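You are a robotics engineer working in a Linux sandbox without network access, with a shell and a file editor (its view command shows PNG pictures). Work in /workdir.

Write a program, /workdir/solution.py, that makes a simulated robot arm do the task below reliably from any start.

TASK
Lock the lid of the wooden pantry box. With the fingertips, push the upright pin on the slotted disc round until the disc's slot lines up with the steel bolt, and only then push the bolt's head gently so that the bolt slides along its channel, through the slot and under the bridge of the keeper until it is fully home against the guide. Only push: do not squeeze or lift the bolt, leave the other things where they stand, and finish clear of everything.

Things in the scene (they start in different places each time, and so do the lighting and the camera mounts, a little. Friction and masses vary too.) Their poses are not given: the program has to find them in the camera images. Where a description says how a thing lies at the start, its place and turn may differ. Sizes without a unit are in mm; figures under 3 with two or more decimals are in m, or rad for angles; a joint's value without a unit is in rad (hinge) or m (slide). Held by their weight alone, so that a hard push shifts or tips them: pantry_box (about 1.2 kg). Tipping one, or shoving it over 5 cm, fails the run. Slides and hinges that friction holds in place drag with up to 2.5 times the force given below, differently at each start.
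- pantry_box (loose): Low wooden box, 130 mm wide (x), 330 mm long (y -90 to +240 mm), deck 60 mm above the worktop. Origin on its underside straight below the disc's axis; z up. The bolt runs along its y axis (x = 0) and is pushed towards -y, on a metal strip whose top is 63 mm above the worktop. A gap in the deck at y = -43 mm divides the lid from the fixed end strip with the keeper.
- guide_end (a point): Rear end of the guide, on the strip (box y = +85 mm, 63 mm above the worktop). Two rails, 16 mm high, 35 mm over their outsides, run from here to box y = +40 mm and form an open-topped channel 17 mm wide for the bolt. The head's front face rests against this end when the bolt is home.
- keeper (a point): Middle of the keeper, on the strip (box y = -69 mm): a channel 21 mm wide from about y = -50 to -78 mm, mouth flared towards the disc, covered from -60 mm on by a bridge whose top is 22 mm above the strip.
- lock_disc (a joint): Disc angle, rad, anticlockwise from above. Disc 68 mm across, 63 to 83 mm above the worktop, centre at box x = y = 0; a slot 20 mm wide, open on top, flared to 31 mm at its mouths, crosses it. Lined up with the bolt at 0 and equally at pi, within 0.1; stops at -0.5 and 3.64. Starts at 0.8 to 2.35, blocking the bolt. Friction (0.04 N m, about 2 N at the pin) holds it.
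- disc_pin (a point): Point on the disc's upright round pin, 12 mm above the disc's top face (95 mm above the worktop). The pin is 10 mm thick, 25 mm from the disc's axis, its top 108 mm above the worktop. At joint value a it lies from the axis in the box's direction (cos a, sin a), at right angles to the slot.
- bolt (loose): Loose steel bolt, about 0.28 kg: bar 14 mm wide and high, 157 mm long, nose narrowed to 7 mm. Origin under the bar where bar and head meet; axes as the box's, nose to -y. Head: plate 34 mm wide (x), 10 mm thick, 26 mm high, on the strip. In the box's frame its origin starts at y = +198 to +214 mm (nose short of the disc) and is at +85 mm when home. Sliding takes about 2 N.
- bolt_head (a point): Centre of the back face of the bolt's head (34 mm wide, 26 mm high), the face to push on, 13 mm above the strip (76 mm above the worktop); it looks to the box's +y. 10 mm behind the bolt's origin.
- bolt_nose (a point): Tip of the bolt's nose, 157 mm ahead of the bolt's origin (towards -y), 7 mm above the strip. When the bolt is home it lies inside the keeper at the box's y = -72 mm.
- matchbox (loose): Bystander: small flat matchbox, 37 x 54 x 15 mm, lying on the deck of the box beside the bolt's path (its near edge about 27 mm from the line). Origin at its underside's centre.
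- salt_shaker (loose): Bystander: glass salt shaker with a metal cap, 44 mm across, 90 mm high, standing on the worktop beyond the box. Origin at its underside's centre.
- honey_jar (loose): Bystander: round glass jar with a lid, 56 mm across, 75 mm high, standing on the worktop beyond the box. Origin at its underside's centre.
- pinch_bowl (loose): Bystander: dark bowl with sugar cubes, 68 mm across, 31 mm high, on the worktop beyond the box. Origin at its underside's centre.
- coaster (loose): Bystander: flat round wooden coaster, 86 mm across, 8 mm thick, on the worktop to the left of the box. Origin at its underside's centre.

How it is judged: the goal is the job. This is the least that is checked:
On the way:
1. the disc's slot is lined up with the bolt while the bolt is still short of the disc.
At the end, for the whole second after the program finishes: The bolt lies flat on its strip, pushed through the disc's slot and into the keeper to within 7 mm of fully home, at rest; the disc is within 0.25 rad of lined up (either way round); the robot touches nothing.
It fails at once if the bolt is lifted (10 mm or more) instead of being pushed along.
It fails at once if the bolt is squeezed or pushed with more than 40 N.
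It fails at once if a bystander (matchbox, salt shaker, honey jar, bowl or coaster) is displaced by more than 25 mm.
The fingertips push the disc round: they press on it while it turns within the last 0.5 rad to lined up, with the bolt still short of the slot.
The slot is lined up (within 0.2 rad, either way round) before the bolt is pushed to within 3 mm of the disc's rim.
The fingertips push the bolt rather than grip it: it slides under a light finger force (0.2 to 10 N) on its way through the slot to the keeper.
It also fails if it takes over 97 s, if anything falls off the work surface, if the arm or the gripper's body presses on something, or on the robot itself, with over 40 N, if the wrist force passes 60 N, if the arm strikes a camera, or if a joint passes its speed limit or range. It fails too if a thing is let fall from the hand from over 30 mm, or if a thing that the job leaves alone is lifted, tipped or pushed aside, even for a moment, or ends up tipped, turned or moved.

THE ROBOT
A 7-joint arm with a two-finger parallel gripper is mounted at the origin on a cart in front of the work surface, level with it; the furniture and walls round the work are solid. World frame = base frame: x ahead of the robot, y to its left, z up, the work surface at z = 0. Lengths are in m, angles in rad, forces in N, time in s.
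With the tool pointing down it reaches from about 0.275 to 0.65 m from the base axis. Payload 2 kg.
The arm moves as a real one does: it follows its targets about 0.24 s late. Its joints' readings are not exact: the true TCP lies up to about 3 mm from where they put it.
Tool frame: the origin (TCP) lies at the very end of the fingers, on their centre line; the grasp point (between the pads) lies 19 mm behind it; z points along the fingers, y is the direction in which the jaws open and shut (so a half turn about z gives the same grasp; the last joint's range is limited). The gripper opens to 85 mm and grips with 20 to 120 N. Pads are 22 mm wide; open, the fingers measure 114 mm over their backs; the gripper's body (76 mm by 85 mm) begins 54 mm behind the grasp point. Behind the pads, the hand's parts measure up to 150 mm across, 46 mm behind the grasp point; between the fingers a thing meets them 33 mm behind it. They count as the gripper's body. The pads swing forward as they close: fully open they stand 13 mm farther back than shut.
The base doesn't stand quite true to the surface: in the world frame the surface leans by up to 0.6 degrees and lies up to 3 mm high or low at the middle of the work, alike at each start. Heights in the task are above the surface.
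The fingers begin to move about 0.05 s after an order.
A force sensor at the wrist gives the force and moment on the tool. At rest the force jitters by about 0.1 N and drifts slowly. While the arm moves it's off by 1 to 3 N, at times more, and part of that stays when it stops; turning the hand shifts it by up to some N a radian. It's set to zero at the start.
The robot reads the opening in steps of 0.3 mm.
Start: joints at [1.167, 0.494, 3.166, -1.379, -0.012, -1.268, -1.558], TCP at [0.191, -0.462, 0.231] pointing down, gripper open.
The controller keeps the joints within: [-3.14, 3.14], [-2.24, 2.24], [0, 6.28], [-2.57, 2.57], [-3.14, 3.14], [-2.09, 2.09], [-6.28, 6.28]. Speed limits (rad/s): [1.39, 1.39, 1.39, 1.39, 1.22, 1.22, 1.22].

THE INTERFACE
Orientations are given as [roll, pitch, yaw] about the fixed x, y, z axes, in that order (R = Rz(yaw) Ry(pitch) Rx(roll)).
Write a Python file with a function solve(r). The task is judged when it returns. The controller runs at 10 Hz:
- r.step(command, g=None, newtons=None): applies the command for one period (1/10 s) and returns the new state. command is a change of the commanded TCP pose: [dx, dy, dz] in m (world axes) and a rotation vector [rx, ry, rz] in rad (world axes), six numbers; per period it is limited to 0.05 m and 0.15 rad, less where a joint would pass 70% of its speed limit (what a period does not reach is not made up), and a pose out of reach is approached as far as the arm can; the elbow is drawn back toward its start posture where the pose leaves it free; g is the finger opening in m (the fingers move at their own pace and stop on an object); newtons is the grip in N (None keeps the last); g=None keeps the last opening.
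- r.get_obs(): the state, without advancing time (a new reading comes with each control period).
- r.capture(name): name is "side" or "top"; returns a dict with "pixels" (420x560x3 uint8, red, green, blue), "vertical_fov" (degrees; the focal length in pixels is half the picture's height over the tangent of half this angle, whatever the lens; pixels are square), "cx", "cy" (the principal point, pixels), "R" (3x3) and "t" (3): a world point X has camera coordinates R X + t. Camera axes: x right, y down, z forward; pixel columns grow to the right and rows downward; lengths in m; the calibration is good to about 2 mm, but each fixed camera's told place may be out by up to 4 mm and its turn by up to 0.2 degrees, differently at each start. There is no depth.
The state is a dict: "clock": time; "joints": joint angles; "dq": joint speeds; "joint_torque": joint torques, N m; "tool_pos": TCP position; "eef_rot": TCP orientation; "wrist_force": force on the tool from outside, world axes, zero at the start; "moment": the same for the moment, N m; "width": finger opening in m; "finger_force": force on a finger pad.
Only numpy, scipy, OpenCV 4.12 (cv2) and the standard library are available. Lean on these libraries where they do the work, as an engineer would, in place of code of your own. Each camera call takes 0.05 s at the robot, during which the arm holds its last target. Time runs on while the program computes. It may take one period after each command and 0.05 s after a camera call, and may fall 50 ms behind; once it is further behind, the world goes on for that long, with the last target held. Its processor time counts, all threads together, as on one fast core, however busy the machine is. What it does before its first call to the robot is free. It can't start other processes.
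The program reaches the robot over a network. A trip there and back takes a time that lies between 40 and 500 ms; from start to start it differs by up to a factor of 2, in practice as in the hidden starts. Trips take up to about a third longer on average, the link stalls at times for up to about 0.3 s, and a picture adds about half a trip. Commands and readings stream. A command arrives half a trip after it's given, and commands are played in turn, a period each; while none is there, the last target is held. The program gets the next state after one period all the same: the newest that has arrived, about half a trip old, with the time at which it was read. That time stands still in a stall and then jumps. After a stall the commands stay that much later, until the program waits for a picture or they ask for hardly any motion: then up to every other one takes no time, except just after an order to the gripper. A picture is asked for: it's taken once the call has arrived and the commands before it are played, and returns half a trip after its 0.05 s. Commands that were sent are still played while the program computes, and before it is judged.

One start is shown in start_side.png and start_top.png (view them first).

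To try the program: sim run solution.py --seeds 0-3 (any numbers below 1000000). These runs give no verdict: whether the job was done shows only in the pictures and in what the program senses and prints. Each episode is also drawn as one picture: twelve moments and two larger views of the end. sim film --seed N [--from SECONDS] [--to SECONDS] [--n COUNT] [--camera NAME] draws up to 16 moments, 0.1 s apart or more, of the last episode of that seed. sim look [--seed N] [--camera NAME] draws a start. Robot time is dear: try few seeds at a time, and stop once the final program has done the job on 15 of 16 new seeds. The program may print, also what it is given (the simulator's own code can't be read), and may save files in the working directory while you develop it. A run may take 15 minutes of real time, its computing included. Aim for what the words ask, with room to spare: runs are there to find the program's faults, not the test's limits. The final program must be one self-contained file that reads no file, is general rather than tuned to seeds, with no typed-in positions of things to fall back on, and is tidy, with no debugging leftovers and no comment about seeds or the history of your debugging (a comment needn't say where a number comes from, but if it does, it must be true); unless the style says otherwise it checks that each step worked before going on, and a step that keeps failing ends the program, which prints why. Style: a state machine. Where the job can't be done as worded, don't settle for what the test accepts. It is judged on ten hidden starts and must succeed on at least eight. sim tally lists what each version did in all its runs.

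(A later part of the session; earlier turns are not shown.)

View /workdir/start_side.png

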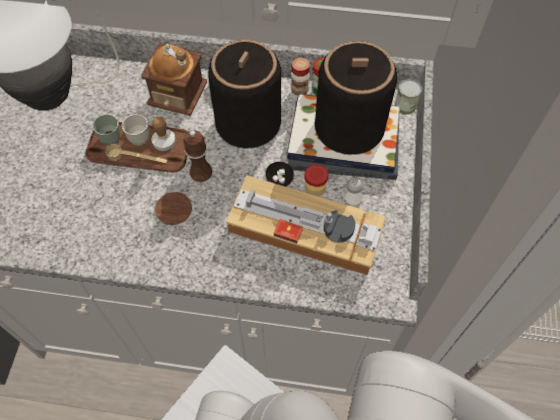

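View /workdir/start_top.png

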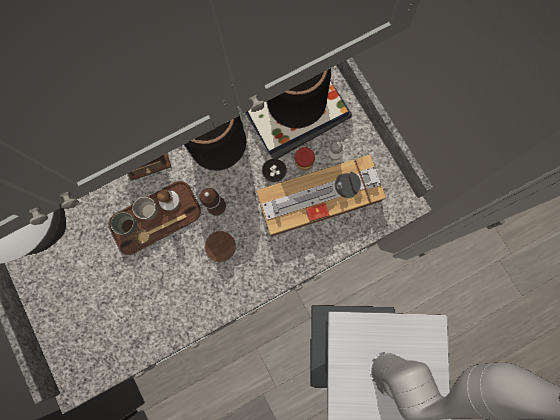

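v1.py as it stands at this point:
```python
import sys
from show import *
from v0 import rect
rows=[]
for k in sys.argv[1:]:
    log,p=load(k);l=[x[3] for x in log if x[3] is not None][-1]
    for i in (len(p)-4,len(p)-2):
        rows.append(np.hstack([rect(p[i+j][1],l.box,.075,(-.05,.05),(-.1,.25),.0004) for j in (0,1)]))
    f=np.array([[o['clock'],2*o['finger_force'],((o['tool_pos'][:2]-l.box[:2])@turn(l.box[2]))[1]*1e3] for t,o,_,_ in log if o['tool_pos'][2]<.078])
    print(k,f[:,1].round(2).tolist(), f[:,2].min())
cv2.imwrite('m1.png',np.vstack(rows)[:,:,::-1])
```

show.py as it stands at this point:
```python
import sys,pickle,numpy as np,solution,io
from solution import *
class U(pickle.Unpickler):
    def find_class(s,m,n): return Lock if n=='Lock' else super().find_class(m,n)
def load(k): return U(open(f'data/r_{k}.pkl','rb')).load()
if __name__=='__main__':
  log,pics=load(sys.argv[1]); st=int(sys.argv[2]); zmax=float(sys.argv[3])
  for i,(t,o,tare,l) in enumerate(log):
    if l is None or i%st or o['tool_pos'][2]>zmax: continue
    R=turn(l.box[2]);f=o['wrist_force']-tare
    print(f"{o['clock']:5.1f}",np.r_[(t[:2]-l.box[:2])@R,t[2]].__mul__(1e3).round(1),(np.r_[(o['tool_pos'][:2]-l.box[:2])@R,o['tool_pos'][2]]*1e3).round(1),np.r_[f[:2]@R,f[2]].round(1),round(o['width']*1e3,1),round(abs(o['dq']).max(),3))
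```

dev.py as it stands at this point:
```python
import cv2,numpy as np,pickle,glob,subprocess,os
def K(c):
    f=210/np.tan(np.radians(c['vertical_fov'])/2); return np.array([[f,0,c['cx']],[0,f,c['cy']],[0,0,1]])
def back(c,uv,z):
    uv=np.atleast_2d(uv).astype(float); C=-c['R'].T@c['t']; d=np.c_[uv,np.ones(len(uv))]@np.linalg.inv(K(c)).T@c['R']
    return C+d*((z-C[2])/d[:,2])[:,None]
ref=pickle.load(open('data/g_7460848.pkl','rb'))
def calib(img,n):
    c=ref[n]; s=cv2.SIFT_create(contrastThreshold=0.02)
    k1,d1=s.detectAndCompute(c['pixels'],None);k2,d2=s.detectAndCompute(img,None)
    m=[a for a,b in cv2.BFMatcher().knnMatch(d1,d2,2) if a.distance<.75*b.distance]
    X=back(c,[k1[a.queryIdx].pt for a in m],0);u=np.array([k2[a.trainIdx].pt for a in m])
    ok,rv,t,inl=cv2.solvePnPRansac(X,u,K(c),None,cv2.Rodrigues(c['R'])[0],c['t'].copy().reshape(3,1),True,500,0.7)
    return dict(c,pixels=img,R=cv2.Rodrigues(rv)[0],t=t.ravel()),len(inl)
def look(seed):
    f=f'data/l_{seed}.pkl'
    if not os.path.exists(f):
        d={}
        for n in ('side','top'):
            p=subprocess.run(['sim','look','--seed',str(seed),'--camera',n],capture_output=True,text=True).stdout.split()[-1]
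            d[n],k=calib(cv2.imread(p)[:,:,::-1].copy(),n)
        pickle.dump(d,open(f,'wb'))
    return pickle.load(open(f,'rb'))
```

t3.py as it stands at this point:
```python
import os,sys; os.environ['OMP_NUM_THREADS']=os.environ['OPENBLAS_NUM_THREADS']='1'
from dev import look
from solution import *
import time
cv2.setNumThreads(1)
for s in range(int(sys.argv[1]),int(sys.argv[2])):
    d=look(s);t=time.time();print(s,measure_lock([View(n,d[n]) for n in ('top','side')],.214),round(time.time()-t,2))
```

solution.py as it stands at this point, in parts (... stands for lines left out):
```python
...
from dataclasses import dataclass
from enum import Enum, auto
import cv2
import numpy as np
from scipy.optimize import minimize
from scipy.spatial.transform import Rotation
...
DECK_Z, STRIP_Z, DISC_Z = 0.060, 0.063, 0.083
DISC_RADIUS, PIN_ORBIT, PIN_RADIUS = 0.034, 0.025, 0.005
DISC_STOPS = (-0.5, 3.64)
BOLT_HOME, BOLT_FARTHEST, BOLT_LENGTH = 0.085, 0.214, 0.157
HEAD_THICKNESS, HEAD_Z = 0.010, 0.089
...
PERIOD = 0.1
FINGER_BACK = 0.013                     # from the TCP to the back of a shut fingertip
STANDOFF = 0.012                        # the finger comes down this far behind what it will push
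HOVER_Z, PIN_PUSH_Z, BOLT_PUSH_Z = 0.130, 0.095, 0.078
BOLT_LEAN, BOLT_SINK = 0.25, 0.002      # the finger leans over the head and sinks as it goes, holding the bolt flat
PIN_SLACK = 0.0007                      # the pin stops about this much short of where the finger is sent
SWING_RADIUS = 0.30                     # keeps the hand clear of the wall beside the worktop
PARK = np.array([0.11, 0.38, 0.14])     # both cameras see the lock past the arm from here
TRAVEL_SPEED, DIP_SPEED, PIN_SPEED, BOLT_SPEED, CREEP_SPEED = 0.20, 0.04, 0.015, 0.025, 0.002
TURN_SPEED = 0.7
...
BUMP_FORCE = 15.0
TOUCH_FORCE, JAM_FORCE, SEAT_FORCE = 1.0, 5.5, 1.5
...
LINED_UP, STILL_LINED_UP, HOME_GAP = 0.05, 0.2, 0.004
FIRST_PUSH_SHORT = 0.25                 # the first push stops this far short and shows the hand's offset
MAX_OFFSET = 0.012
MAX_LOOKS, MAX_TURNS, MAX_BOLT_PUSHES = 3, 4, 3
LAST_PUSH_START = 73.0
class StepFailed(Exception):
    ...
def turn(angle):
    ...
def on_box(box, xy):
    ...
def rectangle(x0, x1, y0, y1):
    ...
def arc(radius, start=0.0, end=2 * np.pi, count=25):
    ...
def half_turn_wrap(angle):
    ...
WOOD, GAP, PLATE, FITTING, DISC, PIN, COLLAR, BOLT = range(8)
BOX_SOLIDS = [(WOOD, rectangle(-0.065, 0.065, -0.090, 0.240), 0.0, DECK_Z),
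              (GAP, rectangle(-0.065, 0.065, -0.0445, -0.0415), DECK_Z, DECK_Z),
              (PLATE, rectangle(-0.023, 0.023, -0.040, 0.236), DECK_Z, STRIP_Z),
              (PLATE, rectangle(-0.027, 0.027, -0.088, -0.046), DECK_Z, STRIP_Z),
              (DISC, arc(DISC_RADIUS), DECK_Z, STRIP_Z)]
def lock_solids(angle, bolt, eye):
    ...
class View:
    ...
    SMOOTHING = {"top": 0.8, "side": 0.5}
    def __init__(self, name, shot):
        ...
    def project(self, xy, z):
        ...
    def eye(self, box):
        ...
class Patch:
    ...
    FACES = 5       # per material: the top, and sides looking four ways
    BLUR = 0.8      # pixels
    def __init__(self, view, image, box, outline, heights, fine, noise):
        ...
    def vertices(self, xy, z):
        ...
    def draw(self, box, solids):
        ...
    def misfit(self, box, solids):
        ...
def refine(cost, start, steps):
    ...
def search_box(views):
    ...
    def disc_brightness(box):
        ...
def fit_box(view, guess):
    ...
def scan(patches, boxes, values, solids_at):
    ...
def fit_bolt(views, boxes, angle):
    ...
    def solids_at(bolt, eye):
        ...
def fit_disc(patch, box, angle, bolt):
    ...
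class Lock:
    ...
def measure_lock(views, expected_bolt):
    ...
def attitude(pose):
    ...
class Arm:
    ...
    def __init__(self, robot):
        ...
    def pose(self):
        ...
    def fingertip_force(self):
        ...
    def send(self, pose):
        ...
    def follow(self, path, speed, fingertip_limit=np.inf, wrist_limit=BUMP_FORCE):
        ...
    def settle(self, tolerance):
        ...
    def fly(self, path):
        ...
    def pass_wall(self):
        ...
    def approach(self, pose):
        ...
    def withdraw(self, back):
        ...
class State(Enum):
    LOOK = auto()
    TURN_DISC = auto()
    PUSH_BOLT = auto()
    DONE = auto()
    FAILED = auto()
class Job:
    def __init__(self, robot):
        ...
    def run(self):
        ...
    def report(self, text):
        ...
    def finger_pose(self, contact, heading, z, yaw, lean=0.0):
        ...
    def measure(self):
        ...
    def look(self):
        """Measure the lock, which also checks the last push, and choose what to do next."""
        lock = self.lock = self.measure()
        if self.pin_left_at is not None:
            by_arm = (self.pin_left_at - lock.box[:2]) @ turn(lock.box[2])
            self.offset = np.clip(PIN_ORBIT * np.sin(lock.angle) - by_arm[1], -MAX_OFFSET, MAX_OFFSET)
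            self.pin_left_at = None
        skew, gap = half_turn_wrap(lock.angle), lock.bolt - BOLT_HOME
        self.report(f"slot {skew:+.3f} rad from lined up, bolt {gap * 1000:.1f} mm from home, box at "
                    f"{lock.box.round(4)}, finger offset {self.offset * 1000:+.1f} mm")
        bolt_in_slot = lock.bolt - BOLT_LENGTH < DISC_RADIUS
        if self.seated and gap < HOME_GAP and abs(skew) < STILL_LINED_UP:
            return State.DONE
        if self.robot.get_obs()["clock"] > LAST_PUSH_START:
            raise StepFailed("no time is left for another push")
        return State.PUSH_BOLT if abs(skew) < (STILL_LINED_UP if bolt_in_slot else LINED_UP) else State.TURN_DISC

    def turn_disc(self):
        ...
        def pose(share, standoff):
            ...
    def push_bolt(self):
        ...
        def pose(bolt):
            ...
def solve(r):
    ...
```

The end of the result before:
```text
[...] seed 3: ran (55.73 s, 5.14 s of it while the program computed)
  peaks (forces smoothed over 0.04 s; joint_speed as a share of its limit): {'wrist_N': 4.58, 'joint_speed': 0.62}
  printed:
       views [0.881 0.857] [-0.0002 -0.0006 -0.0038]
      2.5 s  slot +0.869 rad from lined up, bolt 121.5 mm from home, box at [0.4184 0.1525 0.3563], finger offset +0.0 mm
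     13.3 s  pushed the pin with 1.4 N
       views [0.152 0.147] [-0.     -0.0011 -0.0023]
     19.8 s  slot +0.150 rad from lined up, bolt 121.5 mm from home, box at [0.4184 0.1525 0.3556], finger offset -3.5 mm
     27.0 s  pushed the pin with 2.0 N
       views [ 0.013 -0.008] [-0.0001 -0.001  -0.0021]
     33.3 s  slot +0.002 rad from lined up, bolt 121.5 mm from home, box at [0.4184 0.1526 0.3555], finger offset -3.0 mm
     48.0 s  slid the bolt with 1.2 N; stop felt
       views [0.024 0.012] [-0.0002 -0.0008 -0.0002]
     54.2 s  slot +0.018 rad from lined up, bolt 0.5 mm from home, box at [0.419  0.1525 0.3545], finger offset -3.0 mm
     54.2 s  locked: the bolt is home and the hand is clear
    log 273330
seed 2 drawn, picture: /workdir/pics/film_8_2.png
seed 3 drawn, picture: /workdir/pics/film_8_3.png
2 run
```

```bash
cd /workdir; python3 v1.py 276811 273330; python3 show.py 273330 4 0.08; sim film --seed 3 --from 36 --to 50 --n 6 --camera top
```

View /workdir/pics/film_8_3.png

```text
276811 [0.0, 0.0, 0.0, 0.0, 0.31, 0.31, 0.38, 0.41, 0.44, 0.48, 0.52, 0.55, 0.59, 0.61, 0.66, 0.69, 0.73, 0.69, 0.71, 0.72, 0.68, 0.67, 0.74, 0.74, 0.73, 0.72, 0.66, 0.74, 0.75, 0.68, 0.71, 0.69, 0.7, 0.68, 0.67, 0.67, 0.72, 0.72, 0.67, 0.69, 0.68, 0.65, 0.72, 0.75, 0.68, 0.73, 0.72, 0.74, 0.66, 0.7, 0.65, 0.68, 0.64, 0.64, 0.7, 0.71, 0.71, 0.71, 0.71, 0.71, 0.71, 0.71, 0.72, 0.76, 0.7, 0.71, 0.7, 0.7, 0.71, 0.71, 0.71, 0.71, 0.72, 0.72, 0.72, 0.72, 0.72, 0.72, 0.72, 0.73, 0.73, 0.73, 0.73, 0.99, 1.2, 1.55, 1.77, 2.01, 2.28, 2.47, 2.67, 2.98, 3.26, 2.93, 1.54, 0.08, 0.0, 0.0, 0.0, 0.0] 109.84697707128134
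273330 [0.0, 0.0, 0.0, 0.0, 0.2, 0.58, 0.57, 0.6, 0.66, 0.69, 0.74, 0.78, 0.82, 0.86, 0.91, 0.95, 0.99, 1.04, 1.08, 1.12, 1.17, 1.22, 1.25, 1.3, 1.31, 1.32, 1.25, 1.24, 1.2, 1.19, 1.32, 1.28, 1.27, 1.31, 1.29, 1.28, 1.27, 1.3, 1.19, 1.29, 1.22, 1.24, 1.29, 1.29, 1.18, 1.28, 1.28, 1.3, 1.25, 1.15, 1.24, 1.24, 1.2, 1.22, 1.22, 1.22, 1.22, 1.23, 1.22, 1.23, 1.23, 1.23, 1.26, 1.25, 1.24, 1.23, 1.23, 1.23, 1.23, 1.23, 1.24, 1.24, 1.24, 1.24, 1.24, 1.25, 1.25, 1.25, 1.25, 1.26, 1.26, 1.26, 1.26, 1.26, 1.26, 1.55, 1.77, 2.03, 2.23, 2.44, 2.64, 2.97, 3.05, 3.51, 3.69, 3.96, 4.15, 4.38, 4.32, 3.39, 1.72, 0.27, 0.0, 0.0, 0.0, 0.0] 114.50583300353632
 38.8 [  0.  228.7  77.7] [-1.000e-01  2.442e+02  7.800e+01] [-0.3  0.1  0. ] 0.0 0.041
 39.1 [  0.  218.8  77.6] [  0.  237.1  77.8] [ 0.2 -0.2  0.2] 0.0 0.055
 39.5 [  0.  208.9  77.4] [ -0.  227.4  77.8] [-0.   0.9  0.3] -0.0 0.055
 40.0 [  0.  199.   77.3] [1.000e-01 2.159e+02 7.780e+01] [-0.7  0.5  0.8] -0.0 0.056
 40.4 [  0.  189.1  77.1] [1.000e-01 2.061e+02 7.780e+01] [-0.5  0.7  0.8] -0.0 0.058
 40.8 [  0.  179.1  77. ] [  0.2 196.6  77.8] [-0.3  1.2  1.5] -0.0 0.058
 41.2 [  0.  169.2  76.8] [  0.3 187.4  77.8] [-0.1  0.7  1.6] -0.0 0.056
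 41.6 [  0.  159.3  76.7] [  0.4 176.3  77.6] [-0.2  1.   1.7] -0.0 0.056
 42.0 [  0.  149.4  76.5] [  0.3 166.7  77.4] [-0.3  1.2  1.6] -0.0 0.055
 42.4 [  0.  139.4  76.4] [  0.3 156.8  77.3] [0.3 1.4 1.6] -0.0 0.058
 42.8 [  0.  129.5  76.2] [  0.3 147.1  77.1] [0.1 0.7 1.6] -0.0 0.056
 43.2 [  0.  120.2  76.1] [  0.3 136.5  76.9] [0.1 0.8 2.1] -0.0 0.057
 43.6 [  0.  118.3  76.1] [  0.3 127.8  76.8] [0.  1.  1.9] -0.0 0.055
 44.0 [  0.  118.3  76.1] [  0.3 119.8  76.6] [-0.2  1.   1.5] -0.0 0.02
 44.4 [  0.  118.3  76.1] [  0.3 119.1  76.6] [-0.1  1.2  1.5] -0.0 0.003
 44.8 [  0.  118.   76.1] [  0.3 119.   76.6] [-0.2  1.3  1.5] -0.0 0.003
 45.2 [  0.  117.3  76.1] [  0.3 119.   76.6] [-0.3  1.3  1.4] -0.0 0.004
 45.6 [  0.  116.5  76.1] [  0.3 118.4  76.6] [-0.2  1.4  1.4] -0.0 0.006
 46.0 [  0.  115.7  76. ] [  0.3 117.6  76.6] [-0.1  1.2  1.4] -0.0 0.004
 46.4 [  0.  114.9  76. ] [  0.3 116.8  76.6] [-0.1  1.   1.5] -0.0 0.004
 46.8 [  0.  114.1  76. ] [  0.3 116.   76.6] [-0.   0.9  1.5] -0.0 0.007
 47.2 [  0.  113.3  76. ] [  0.3 115.3  76.6] [0.2 0.9 1.4] -0.0 0.007
 47.6 [ -0.  112.5  76. ] [  0.3 114.8  76.7] [-0.1  1.7  1.2] -0.0 0.005
 48.0 [  0.  111.7  76. ] [  0.3 114.7  76.7] [0.3 2.9 0.9] -0.0 0.005
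 48.4 [  0.  115.5  76. ] [  0.2 114.6  76.7] [0.7 4.  0.6] -0.0 0.005
 48.8 [  0.  119.5  78. ] [  0.3 114.7  76.7] [0.6 3.5 0.8] -0.0 0.013
 49.2 [  0.  119.5 103. ] [  0.  117.5  76.1] [ 0.1 -0.4  0. ] 0.0 0.027
picture: /workdir/pics/part_1_3.png
```

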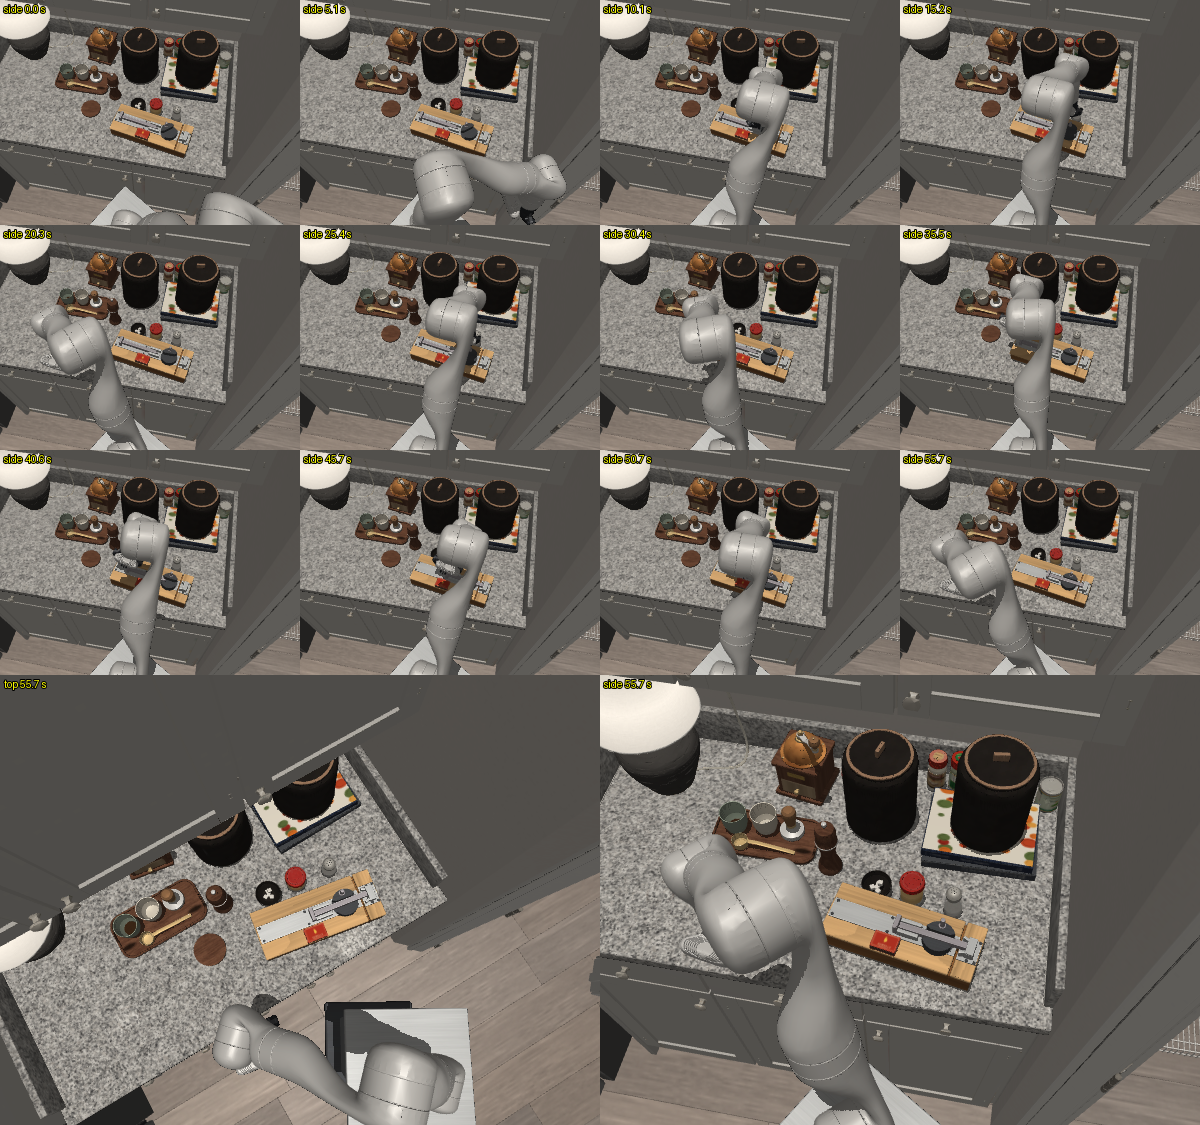

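```bash
cd /workdir; python3 -c "
from dev import look
for s in range(24,72): look(s)"; python3 t3.py 24 72 | paste - - | sed 's/Lock(box=array//' | cut -c1-175; sed -i '/print("   views"/d' solution.py; sed -i 's/box at "$/"/' solution.py; python3 - <<'E'
s=open('solution.py').read()
a=s.index('        self.report(f"slot');b=s.index('        bolt_in_slot')
s=s[:a]+'''        self.report(f"slot {skew:+.3f} rad from lined up, bolt {gap * 1000:.1f} mm from home, "
                    f"box at {lock.box.round(3)}")
'''+s[b:]
open('solution.py','w').write(s)
E
sed -n '1,50p;255,500p' solution.py; awk 'length>120' solution.py
```

```text
   views [1.511 1.504] [-0.0036 -0.0094 -0.0142]	24 ([0.40722652, 0.19879082, 0.33438534]), angle=1.5070399148815996, bolt=0.20900000000000013) 1.43
   views [1.255 1.253] [ 0.0073 -0.0005 -0.0049]	25 ([0.46459475, 0.08877299, 0.27883949]), angle=1.254397667457201, bolt=0.20000000000000012) 1.57
   views [1.744 1.752] [ 0.0047 -0.0043 -0.0045]	26 ([0.42803919, 0.12456533, 0.39853711]), angle=1.7477770413674243, bolt=0.20700000000000013) 1.48
   views [2.304 2.303] [ 0.0074 -0.0015 -0.0003]	27 ([0.46973462, 0.0993974 , 0.26107609]), angle=2.3033637480255673, bolt=0.21150000000000013) 1.57
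   views [1.114 1.102] [ 0.0079 -0.0017  0.0007]	28 ([0.48526286, 0.08595933, 0.19839225]), angle=1.1078970158472252, bolt=0.21400000000000013) 1.45
   views [1.182 1.163] [ 0.0074 -0.0021 -0.0021]	29 ([0.41086347, 0.1585772 , 0.24293077]), angle=1.1725154960417896, bolt=0.19900000000000012) 1.41
   views [1.146 1.124] [ 0.0052 -0.003  -0.0099]	30 ([0.4372398 , 0.05730561, 0.36084188]), angle=1.1353396514495906, bolt=0.21950000000000014) 1.4
   views [1.88  1.861] [ 0.0075 -0.0021 -0.0046]	31 ([0.45583391, 0.06582859, 0.31528246]), angle=1.8702746551533758, bolt=0.19950000000000012) 1.47
   views [1.047 1.025] [ 0.0058 -0.0034 -0.0058]	32 ([0.41142756, 0.17348269, 0.26509457]), angle=1.0360374546987963, bolt=0.21700000000000014) 1.34
   views [1.181 1.17 ] [ 0.0065 -0.0026 -0.005 ]	33 ([0.43711583, 0.08881784, 0.24043896]), angle=1.175775737441522, bolt=0.20400000000000013) 1.38
   views [1.702 1.691] [ 0.0061 -0.0027 -0.0047]	34 ([0.45220045, 0.12357078, 0.37870264]), angle=1.6962200712792286, bolt=0.21150000000000013) 1.32
   views [1.137 1.11 ] [-0.0066 -0.0019 -0.0224]	35 ([0.40586628, 0.18373608, 0.4909907 ]), angle=1.1236033216039643, bolt=0.20050000000000012) 1.39
   views [1.062 1.057] [ 0.0058 -0.0036 -0.0056]	36 ([0.41395113, 0.10243963, 0.29212905]), angle=1.0593733788134625, bolt=0.20700000000000013) 1.42
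   views [2.108 2.105] [ 0.0027 -0.005  -0.0042]	37 ([0.43324531, 0.13438009, 0.39584851]), angle=2.1065491533255276, bolt=0.20500000000000013) 1.43
   views [1.329 1.341] [ 0.007  -0.0018  0.0009]	38 ([0.42254234, 0.0955557 , 0.3708858 ]), angle=1.335076281060683, bolt=0.19850000000000012) 1.4
   views [0.888 0.852] [-0.0001 -0.0062 -0.0101]	39 ([0.41812776, 0.13015188, 0.38568972]), angle=0.8696543896293356, bolt=0.21200000000000013) 1.29
   views [2.248 2.258] [ 0.0072 -0.0018 -0.0005]	40 ([0.44586787, 0.12307706, 0.23560315]), angle=2.253022767565252, bolt=0.20200000000000012) 1.32
   views [1.168 1.15 ] [ 0.005  -0.0043 -0.0107]	41 ([0.39181015, 0.17813921, 0.43900933]), angle=1.1586260640368118, bolt=0.20500000000000013) 1.35
   views [1.047 1.045] [ 0.0083 -0.0026 -0.0019]	42 ([0.43272641, 0.07440461, 0.39433238]), angle=1.0460517518858734, bolt=0.21350000000000013) 1.37
   views [1.014 0.984] [-0.0022 -0.0076 -0.009 ]	43 ([0.44812081, 0.08336407, 0.44691207]), angle=0.9989639612617753, bolt=0.20100000000000012) 1.35
   views [1.88  1.844] [ 0.009  -0.0012 -0.016 ]	44 ([0.45013607, 0.14946905, 0.49483253]), angle=1.8620996344923477, bolt=0.21700000000000014) 1.35
   views [0.939 0.973] [ 0.0069 -0.0019 -0.0033]	45 ([0.43996254, 0.13905741, 0.42866157]), angle=0.9560842168619956, bolt=0.21200000000000013) 1.39
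   views [0.887 0.883] [ 0.0067 -0.0027 -0.0035]	46 ([0.47039083, 0.082151  , 0.36457038]), angle=0.8851046000784557, bolt=0.19950000000000012) 1.35
   views [1.969 1.979] [ 0.0051 -0.0029 -0.0046]	47 ([0.43986649, 0.08163382, 0.49859522]), angle=1.9741725690175642, bolt=0.20850000000000013) 1.41
   views [1.199 1.183] [ 0.0054 -0.0033 -0.0018]	48 ([0.44331903, 0.0630969 , 0.3916671 ]), angle=1.1910354012888276, bolt=0.21150000000000013) 1.42
   views [2.11  2.104] [ 0.0059 -0.0031 -0.0072]	49 ([0.46066015, 0.05893286, 0.3678696 ]), angle=2.1070939548218206, bolt=0.19900000000000012) 1.38
   views [1.97  2.031] [ 0.0062 -0.0003  0.0048]	50 ([0.45245689, 0.15733041, 0.4880253 ]), angle=2.0004907881615144, bolt=0.20850000000000013) 1.36
   views [2.127 2.134] [ 0.0074 -0.0017  0.001 ]	51 ([0.41464951, 0.18427541, 0.44657464]), angle=2.1306272095951115, bolt=0.21050000000000013) 1.3
   views [1.705 1.734] [ 0.0101 -0.0011  0.0015]	52 ([0.46104772, 0.08315614, 0.27802785]), angle=1.7195498529135143, bolt=0.20550000000000013) 1.4
   views [2.343 2.346] [ 0.0079 -0.0015 -0.005 ]	53 ([0.42172206, 0.16180095, 0.4772485 ]), angle=2.3445053779565286, bolt=0.20950000000000013) 1.25
   views [1.238 1.214] [ 0.0047 -0.0051 -0.0092]	54 ([0.43722831, 0.13592459, 0.35267403]), angle=1.2262264221813322, bolt=0.20600000000000013) 1.34
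   views [0.976 0.979] [ 0.0074 -0.0017 -0.004 ]	55 ([0.40830827, 0.14741212, 0.25618671]), angle=0.9776304013618564, bolt=0.20300000000000012) 1.38
   views [2.105 2.08 ] [ 0.0053 -0.0039 -0.0062]	56 ([0.46922273, 0.07272735, 0.40443638]), angle=2.0924607629515437, bolt=0.20300000000000012) 1.39
   views [2.133 2.147] [ 0.0066 -0.0027 -0.0022]	57 ([0.44526168, 0.13429786, 0.26850632]), angle=2.1399040164928707, bolt=0.20150000000000012) 1.33
   views [0.843 0.839] [ 0.0073 -0.0015 -0.0055]	58 ([0.40334787, 0.16771029, 0.22439169]), angle=0.8410279600086569, bolt=0.20150000000000012) 1.33
   views [2.27 2.27] [ 0.0059 -0.0031 -0.006 ]	59 ([0.43127689, 0.10728843, 0.28165691]), angle=2.269855191060851, bolt=0.20100000000000012) 1.34
   views [1.501 1.552] [ 0.0094 -0.0006 -0.0005]	60 ([0.45490079, 0.0455662 , 0.49224959]), angle=1.5266970919327278, bolt=0.20600000000000013) 1.45
   views [0.82  0.848] [ 0.0068 -0.0019 -0.0043]	61 ([0.44155712, 0.15517484, 0.39620055]), angle=0.8342484422898611, bolt=0.21400000000000013) 1.39
   views [1.106 1.146] [0.0192 0.0137 0.0271]	62 ([0.41233988, 0.09902404, 0.23436944]), angle=1.1263365171694635, bolt=0.21300000000000013) 1.44
   views [1.539 1.54 ] [ 0.0064 -0.0039 -0.0055]	63 ([0.44846584, 0.06409561, 0.3263491 ]), angle=1.5397104093833238, bolt=0.20150000000000012) 1.39
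   views [2.712 2.694] [ 0.005  -0.0046 -0.0029]	64 ([0.4290688 , 0.17463955, 0.46961665]), angle=2.703158837098578, bolt=0.20100000000000012) 1.16
   views [1.078 1.053] [ 0.007  -0.0027 -0.0016]	65 ([0.44019302, 0.07664303, 0.22982139]), angle=1.0657035814601232, bolt=0.21400000000000013) 1.42
   views [1.179 1.155] [ 0.0079 -0.0011  0.0014]	66 ([0.40212964, 0.18203088, 0.36648379]), angle=1.1669591948974078, bolt=0.21250000000000013) 1.37
   views [0.992 0.965] [ 0.0059 -0.001  -0.0053]	67 ([0.42338   , 0.13210635, 0.25295005]), angle=0.9781833647557557, bolt=0.20650000000000013) 1.29
   views [1.002 1.016] [ 0.0062 -0.0034 -0.0046]	68 ([0.43956027, 0.04881804, 0.36748265]), angle=1.0092456761154547, bolt=0.21000000000000013) 1.55
   views [1.672 1.656] [ 0.0077 -0.0024 -0.0034]	69 ([0.47493939, 0.10565801, 0.40677549]), angle=1.6640167135716233, bolt=0.21200000000000013) 1.41
   views [1.704 1.702] [ 0.002  -0.0056 -0.0055]	70 ([0.44463865, 0.1257015 , 0.48715761]), angle=1.702808994564733, bolt=0.20400000000000013) 1.45
   views [2.309 2.275] [ 0.0064 -0.0021 -0.0024]	71 ([0.38988072, 0.20475339, 0.37153729]), angle=2.292246910686549, bolt=0.20150000000000012) 1.42
"""Lock the pantry box: push the disc's pin until the slot lines up, then push the bolt home.

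The hand stays shut and pushes with the back of a fingertip.  After every push it parks out of
the cameras' view and the lock is measured again by fitting a drawing of it to both pictures.

    LOOK -> TURN_DISC -> LOOK -> ... -> PUSH_BOLT -> LOOK -> DONE   (or FAILED, with a reason)
"""
from dataclasses import dataclass
from enum import Enum, auto

import cv2
import numpy as np
from scipy.optimize import minimize
from scipy.spatial.transform import Rotation

# The box, in its own frame (m, rad).
DECK_Z, STRIP_Z, DISC_Z = 0.060, 0.063, 0.083
DISC_RADIUS, PIN_ORBIT, PIN_RADIUS = 0.034, 0.025, 0.005
DISC_STOPS = (-0.5, 3.64)
BOLT_HOME, BOLT_FARTHEST, BOLT_LENGTH = 0.085, 0.214, 0.157
HEAD_THICKNESS, HEAD_Z = 0.010, 0.089

# The hand and its routes (m, rad, s).
PERIOD = 0.1
FINGER_BACK = 0.013                     # from the TCP to the back of a shut fingertip
STANDOFF = 0.012                        # the finger comes down this far behind what it will push
HOVER_Z, PIN_PUSH_Z, BOLT_PUSH_Z = 0.130, 0.095, 0.078
BOLT_LEAN, BOLT_SINK = 0.25, 0.002      # the finger leans over the head and sinks as it goes, holding the bolt flat
PIN_SLACK = 0.0007                      # the pin stops about this much short of where the finger is sent
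SWING_RADIUS = 0.30                     # keeps the hand clear of the wall beside the worktop
PARK = np.array([0.11, 0.38, 0.14])     # both cameras see the lock past the arm from here
TRAVEL_SPEED, DIP_SPEED, PIN_SPEED, BOLT_SPEED, CREEP_SPEED = 0.20, 0.04, 0.015, 0.025, 0.002
TURN_SPEED = 0.7

# Forces (N): one at the wrist, the others on the pushing fingertip.
BUMP_FORCE = 15.0
TOUCH_FORCE, JAM_FORCE, SEAT_FORCE = 1.0, 5.5, 1.5

# What counts as done, and when to give up.
LINED_UP, STILL_LINED_UP, HOME_GAP = 0.05, 0.2, 0.004
FIRST_PUSH_SHORT = 0.25                 # the first push stops this far short and shows the hand's offset
MAX_OFFSET = 0.012
MAX_LOOKS, MAX_TURNS, MAX_BOLT_PUSHES = 3, 4, 3
LAST_PUSH_START = 73.0


class StepFailed(Exception):
    """A step did not work; the message says why."""


    """The disc's angle in one picture, and the box's pose centred on the disc."""
    eye = patch.view.eye(box)
    best = refine(lambda p: patch.misfit(box + [p[1], p[2], 0], lock_solids(p[0], bolt, eye)),
                  np.array([angle, 0.0, 0.0]), np.array([0.06, 0.001, 0.001]))
    return best[0], box + [best[1], best[2], 0]


@dataclass
class Lock:
    box: np.ndarray     # x, y, yaw in the world
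    angle: float        # of the disc
    bolt: float         # y of the bolt's origin in the box's frame


def measure_lock(views, expected_bolt):
    """Measure the lock in each picture; the pictures have to agree."""
    guess = search_box(views)
    boxes = [fit_box(view, guess) for view in views]
    patches = [Patch(view, view.rgb, box, arc(0.039), (STRIP_Z, 0.100), 5, 20.0) for view, box in zip(views, boxes)]
    rough = scan(patches, boxes, np.arange(*DISC_STOPS, 0.1), lambda a, eye: lock_solids(a, expected_bolt, eye))
    bolt = fit_bolt(views, boxes, rough)
    angles, boxes = zip(*(fit_disc(patch, box, rough, bolt) for patch, box in zip(patches, boxes)))
    apart = boxes[0] - boxes[1]
    if np.hypot(*apart[:2]) > 0.025 or abs(apart[2]) > 0.06 or np.ptp(angles) > 0.12:
        raise StepFailed("the two cameras disagree about the lock")
    return Lock(np.mean(boxes, axis=0), float(np.mean(angles)), bolt)


# -------------------------------------------------------------------------------------- motion

def attitude(pose):
    return Rotation.from_euler("xz", [np.pi + pose[4], pose[3]])


class Arm:
    """Moves the shut hand through poses (x, y, z, yaw, lean from straight down), watching the forces."""

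    def __init__(self, robot):
        self.robot = robot
        self.state = robot.get_obs()
        self.target = np.r_[self.state["tool_pos"], self.state["eef_rot"][2], 0.0]
        self.tare = np.array(self.state["wrist_force"])

    def pose(self):
        roll, _, yaw = self.state["eef_rot"]
        return np.r_[self.state["tool_pos"], yaw, half_turn_wrap(roll)]

    def fingertip_force(self):
        """With only one finger pushing, the reading is half of that finger's force."""
        return 2 * self.state["finger_force"]

    def send(self, pose):
        rotation = (attitude(pose) * attitude(self.target).inv()).as_rotvec()
        self.state = self.robot.step(np.r_[pose[:3] - self.target[:3], rotation], g=0.0, newtons=40.0)
        self.target = np.array(pose)

    def follow(self, path, speed, fingertip_limit=np.inf, wrist_limit=BUMP_FORCE):
        """Run smoothly through a list of poses; False if a force limit cut that short."""
        path = np.vstack([self.target, path])
        steps = np.diff(path, axis=0)
        wrist_turn = steps[:, 3] - np.diff(np.arctan2(path[:, 1], path[:, 0]))
        seconds = np.maximum(np.linalg.norm(steps[:, :3], axis=1) / speed, abs(wrist_turn) / TURN_SPEED)
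        times = np.r_[0, np.cumsum(seconds)]
        pace = np.convolve(np.ones(int(times[-1] / PERIOD) + 1), np.ones(4))
        for time in times[-1] * np.cumsum(pace) / pace.sum():
            self.send(np.array([np.interp(time, times, column) for column in path.T]))
            if (self.fingertip_force() > fingertip_limit
                    or np.linalg.norm(self.state["wrist_force"] - self.tare) > wrist_limit):
                return False
        return True

    def settle(self, tolerance):
        """Hold until fresh readings show the hand at rest near its target, or at rest for good."""
        still = 0
        for _ in range(40):
            before = self.state
            self.send(self.target)
            elapsed = self.state["clock"] - before["clock"]
            if elapsed > 0:
                moved = np.linalg.norm(np.subtract(self.state["tool_pos"], before["tool_pos"]))
                still = still + 1 if moved / elapsed < 0.003 else 0
            if still >= (3 if np.linalg.norm((self.pose() - self.target)[:3]) < tolerance else 10):
                return

    def fly(self, path):
        if not self.follow(path, TRAVEL_SPEED):
            raise StepFailed("the hand bumped into something on its way")

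    def pass_wall(self):
        """From the robot's right, draw the hand in and swing it round to straight ahead."""
        x, y, z, yaw, _ = self.target
        start = np.arctan2(y, x)
        bearings = np.linspace(start, 0.0, 40)
        radii = np.interp(bearings, [start, start + 0.25], [np.hypot(x, y), SWING_RADIUS])
        self.fly(np.c_[radii * np.cos(bearings), radii * np.sin(bearings),
                       np.linspace(z, PARK[2], len(bearings)), yaw + bearings - start, np.zeros(len(bearings))])

    def approach(self, pose):
        """Fly to above `pose`, check the arrival, and go straight down; False if the finger met something."""
        if self.target[1] < -SWING_RADIUS / 2:
            self.pass_wall()
        above = np.r_[pose[:2], HOVER_Z, pose[3:]]
        for _ in range(3):
            self.fly(np.linspace(self.target, above, 20))
            self.settle(0.001)
            miss = above - self.pose()
            if np.linalg.norm(miss[:3]) < 0.0015 and np.linalg.norm(miss[3:]) < 0.03:
                self.tare = np.array(self.state["wrist_force"])
                return self.follow([pose], DIP_SPEED, TOUCH_FORCE)
            self.target = self.pose()   # motion that the controller dropped is not made up
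        raise StepFailed("the arm cannot reach the lock")

    def withdraw(self, back):
        """Ease off by `back` (x, y), rise and park."""
        self.follow([self.target + np.r_[back, 0.0, 0.0, 0.0]], DIP_SPEED, wrist_limit=np.inf)
        self.follow([np.r_[self.target[:2], HOVER_Z, self.target[3:]]], 2 * DIP_SPEED, wrist_limit=np.inf)
        self.fly(np.linspace(self.target, np.r_[PARK, self.target[3], 0.0], 20))


# ------------------------------------------------------------------------------------- the job

class State(Enum):
    LOOK = auto()
    TURN_DISC = auto()
    PUSH_BOLT = auto()
    DONE = auto()
    FAILED = auto()


class Job:
    def __init__(self, robot):
        self.robot = robot
        self.arm = Arm(robot)
        self.lock = None
        self.offset = 0.0       # how much farther along the box's y the finger is than the arm and cameras say
        self.give = 0.0         # how far the pin falls behind the arm's target
        self.pin_left_at = None     # the pin's centre at the end of the last push, going by the arm
        self.seated = False
        self.turns = self.bolt_pushes = 0

    def run(self):
        handlers = {State.LOOK: self.look, State.TURN_DISC: self.turn_disc, State.PUSH_BOLT: self.push_bolt}
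        state = State.LOOK
        while state in handlers:
            try:
                state = handlers[state]()
            except StepFailed as reason:
                self.report(f"gave up in {state.name}: {reason}")
                state = State.FAILED
        if state is State.DONE:
            self.report("locked: the bolt is home and the hand is clear")

    def report(self, text):
        print(f"{self.robot.get_obs()['clock']:5.1f} s  {text}")

    def finger_pose(self, contact, heading, z, yaw, lean=0.0):
        """The hand's pose with a fingertip's back at `contact`, facing `heading`; all given in the box's frame.

        At yaw 0 the housing on the wrist points towards the robot, away from the cupboards.
        """
        centre = np.asarray(contact) - FINGER_BACK * heading - [0.0, self.offset]
        return np.r_[on_box(self.lock.box, centre), z, self.lock.box[2] + yaw, lean]

    def measure(self):
        expected_bolt = BOLT_HOME if self.seated else self.lock.bolt if self.lock else BOLT_FARTHEST
        for _ in range(MAX_LOOKS):
            views = [View(name, self.robot.capture(name)) for name in ("top", "side")]
            try:
                return measure_lock(views, expected_bolt)
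            except StepFailed as reason:
                self.report(reason)
        raise StepFailed("the lock cannot be measured")

    def look(self):
        """Measure the lock, which also checks the last push, and choose what to do next."""
        lock = self.lock = self.measure()
        if self.pin_left_at is not None:
            by_arm = (self.pin_left_at - lock.box[:2]) @ turn(lock.box[2])
            self.offset = np.clip(PIN_ORBIT * np.sin(lock.angle) - by_arm[1], -MAX_OFFSET, MAX_OFFSET)
            self.pin_left_at = None
        skew, gap = half_turn_wrap(lock.angle), lock.bolt - BOLT_HOME
        self.report(f"slot {skew:+.3f} rad from lined up, bolt {gap * 1000:.1f} mm from home, "
                    f"box at {lock.box.round(3)}")
        bolt_in_slot = lock.bolt - BOLT_LENGTH < DISC_RADIUS
        if self.seated and gap < HOME_GAP and abs(skew) < STILL_LINED_UP:
            return State.DONE
        if self.robot.get_obs()["clock"] > LAST_PUSH_START:
            raise StepFailed("no time is left for another push")
        return State.PUSH_BOLT if abs(skew) < (STILL_LINED_UP if bolt_in_slot else LINED_UP) else State.TURN_DISC

    def turn_disc(self):
        """Push the pin along its circle towards the nearer lined-up angle."""
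        if self.turns == MAX_TURNS:
            raise StepFailed("the slot will not line up")
        start = self.lock.angle
        goal = start - half_turn_wrap(start)
        sense = np.sign(goal - start)
        aim = goal - sense * FIRST_PUSH_SHORT if self.turns == 0 else goal
        self.turns += 1

        def pose(share, standoff):
            """The finger turns as it goes, to end square to the bolt."""
            facing = start + share * (goal - start)
            heading = turn(facing) @ [0.0, sense]
            pin = turn(start + share * (aim - start)) @ [PIN_ORBIT, 0.0]
            return self.finger_pose(pin - (PIN_RADIUS + standoff) * heading, heading, PIN_PUSH_Z, facing - goal)

        if (self.arm.approach(pose(0, STANDOFF))
                and self.arm.follow([pose(share, -self.give) for share in np.linspace(0, 1, 30)], PIN_SPEED)):
            self.arm.settle(0.005)
            ahead = turn(self.lock.box[2] + goal) @ [0.0, sense]
            self.pin_left_at = self.arm.pose()[:2] + (FINGER_BACK + PIN_RADIUS) * ahead
            self.give = np.clip((self.arm.target - self.arm.pose())[:2] @ ahead, 0.0, 0.004) + PIN_SLACK
            self.report(f"pushed the pin with {self.arm.fingertip_force():.1f} N")
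        else:
            self.report("the finger met an obstacle at the disc")
        self.arm.withdraw(turn(self.arm.target[3] + goal) @ [0.0, -sense * 0.007])
        return State.LOOK

    def push_bolt(self):
        """Slide the bolt nearly home, then creep on until its head is felt to meet the guide."""
        if self.bolt_pushes == MAX_BOLT_PUSHES:
            raise StepFailed("the bolt will not go home")
        self.bolt_pushes += 1
        self.seated = False
        heading = np.array([0.0, -1.0])

        def pose(bolt):
            z = BOLT_PUSH_Z - np.interp(bolt, [BOLT_HOME, BOLT_FARTHEST], [BOLT_SINK, 0.0])
            overhang = (HEAD_Z - z) * np.tan(BOLT_LEAN)
            return self.finger_pose([0.0, bolt + HEAD_THICKNESS + overhang], heading, z, 0.0, BOLT_LEAN)

        if (self.arm.approach(pose(self.lock.bolt + STANDOFF))
                and self.arm.follow([pose(BOLT_HOME + 0.004)], BOLT_SPEED, JAM_FORCE)):
            self.arm.settle(0.003)
            sliding = self.arm.fingertip_force()
            self.seated = not self.arm.follow([pose(BOLT_HOME - 0.009)], CREEP_SPEED, sliding + SEAT_FORCE)
            self.report(f"slid the bolt with {sliding:.1f} N; stop {'felt' if self.seated else 'not felt'}")
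        else:
            self.report("the finger met an obstacle at the bolt")
        self.arm.withdraw(turn(self.lock.box[2]) @ heading * -0.008)
        return State.LOOK


def solve(r):
    Job(r).run()
```

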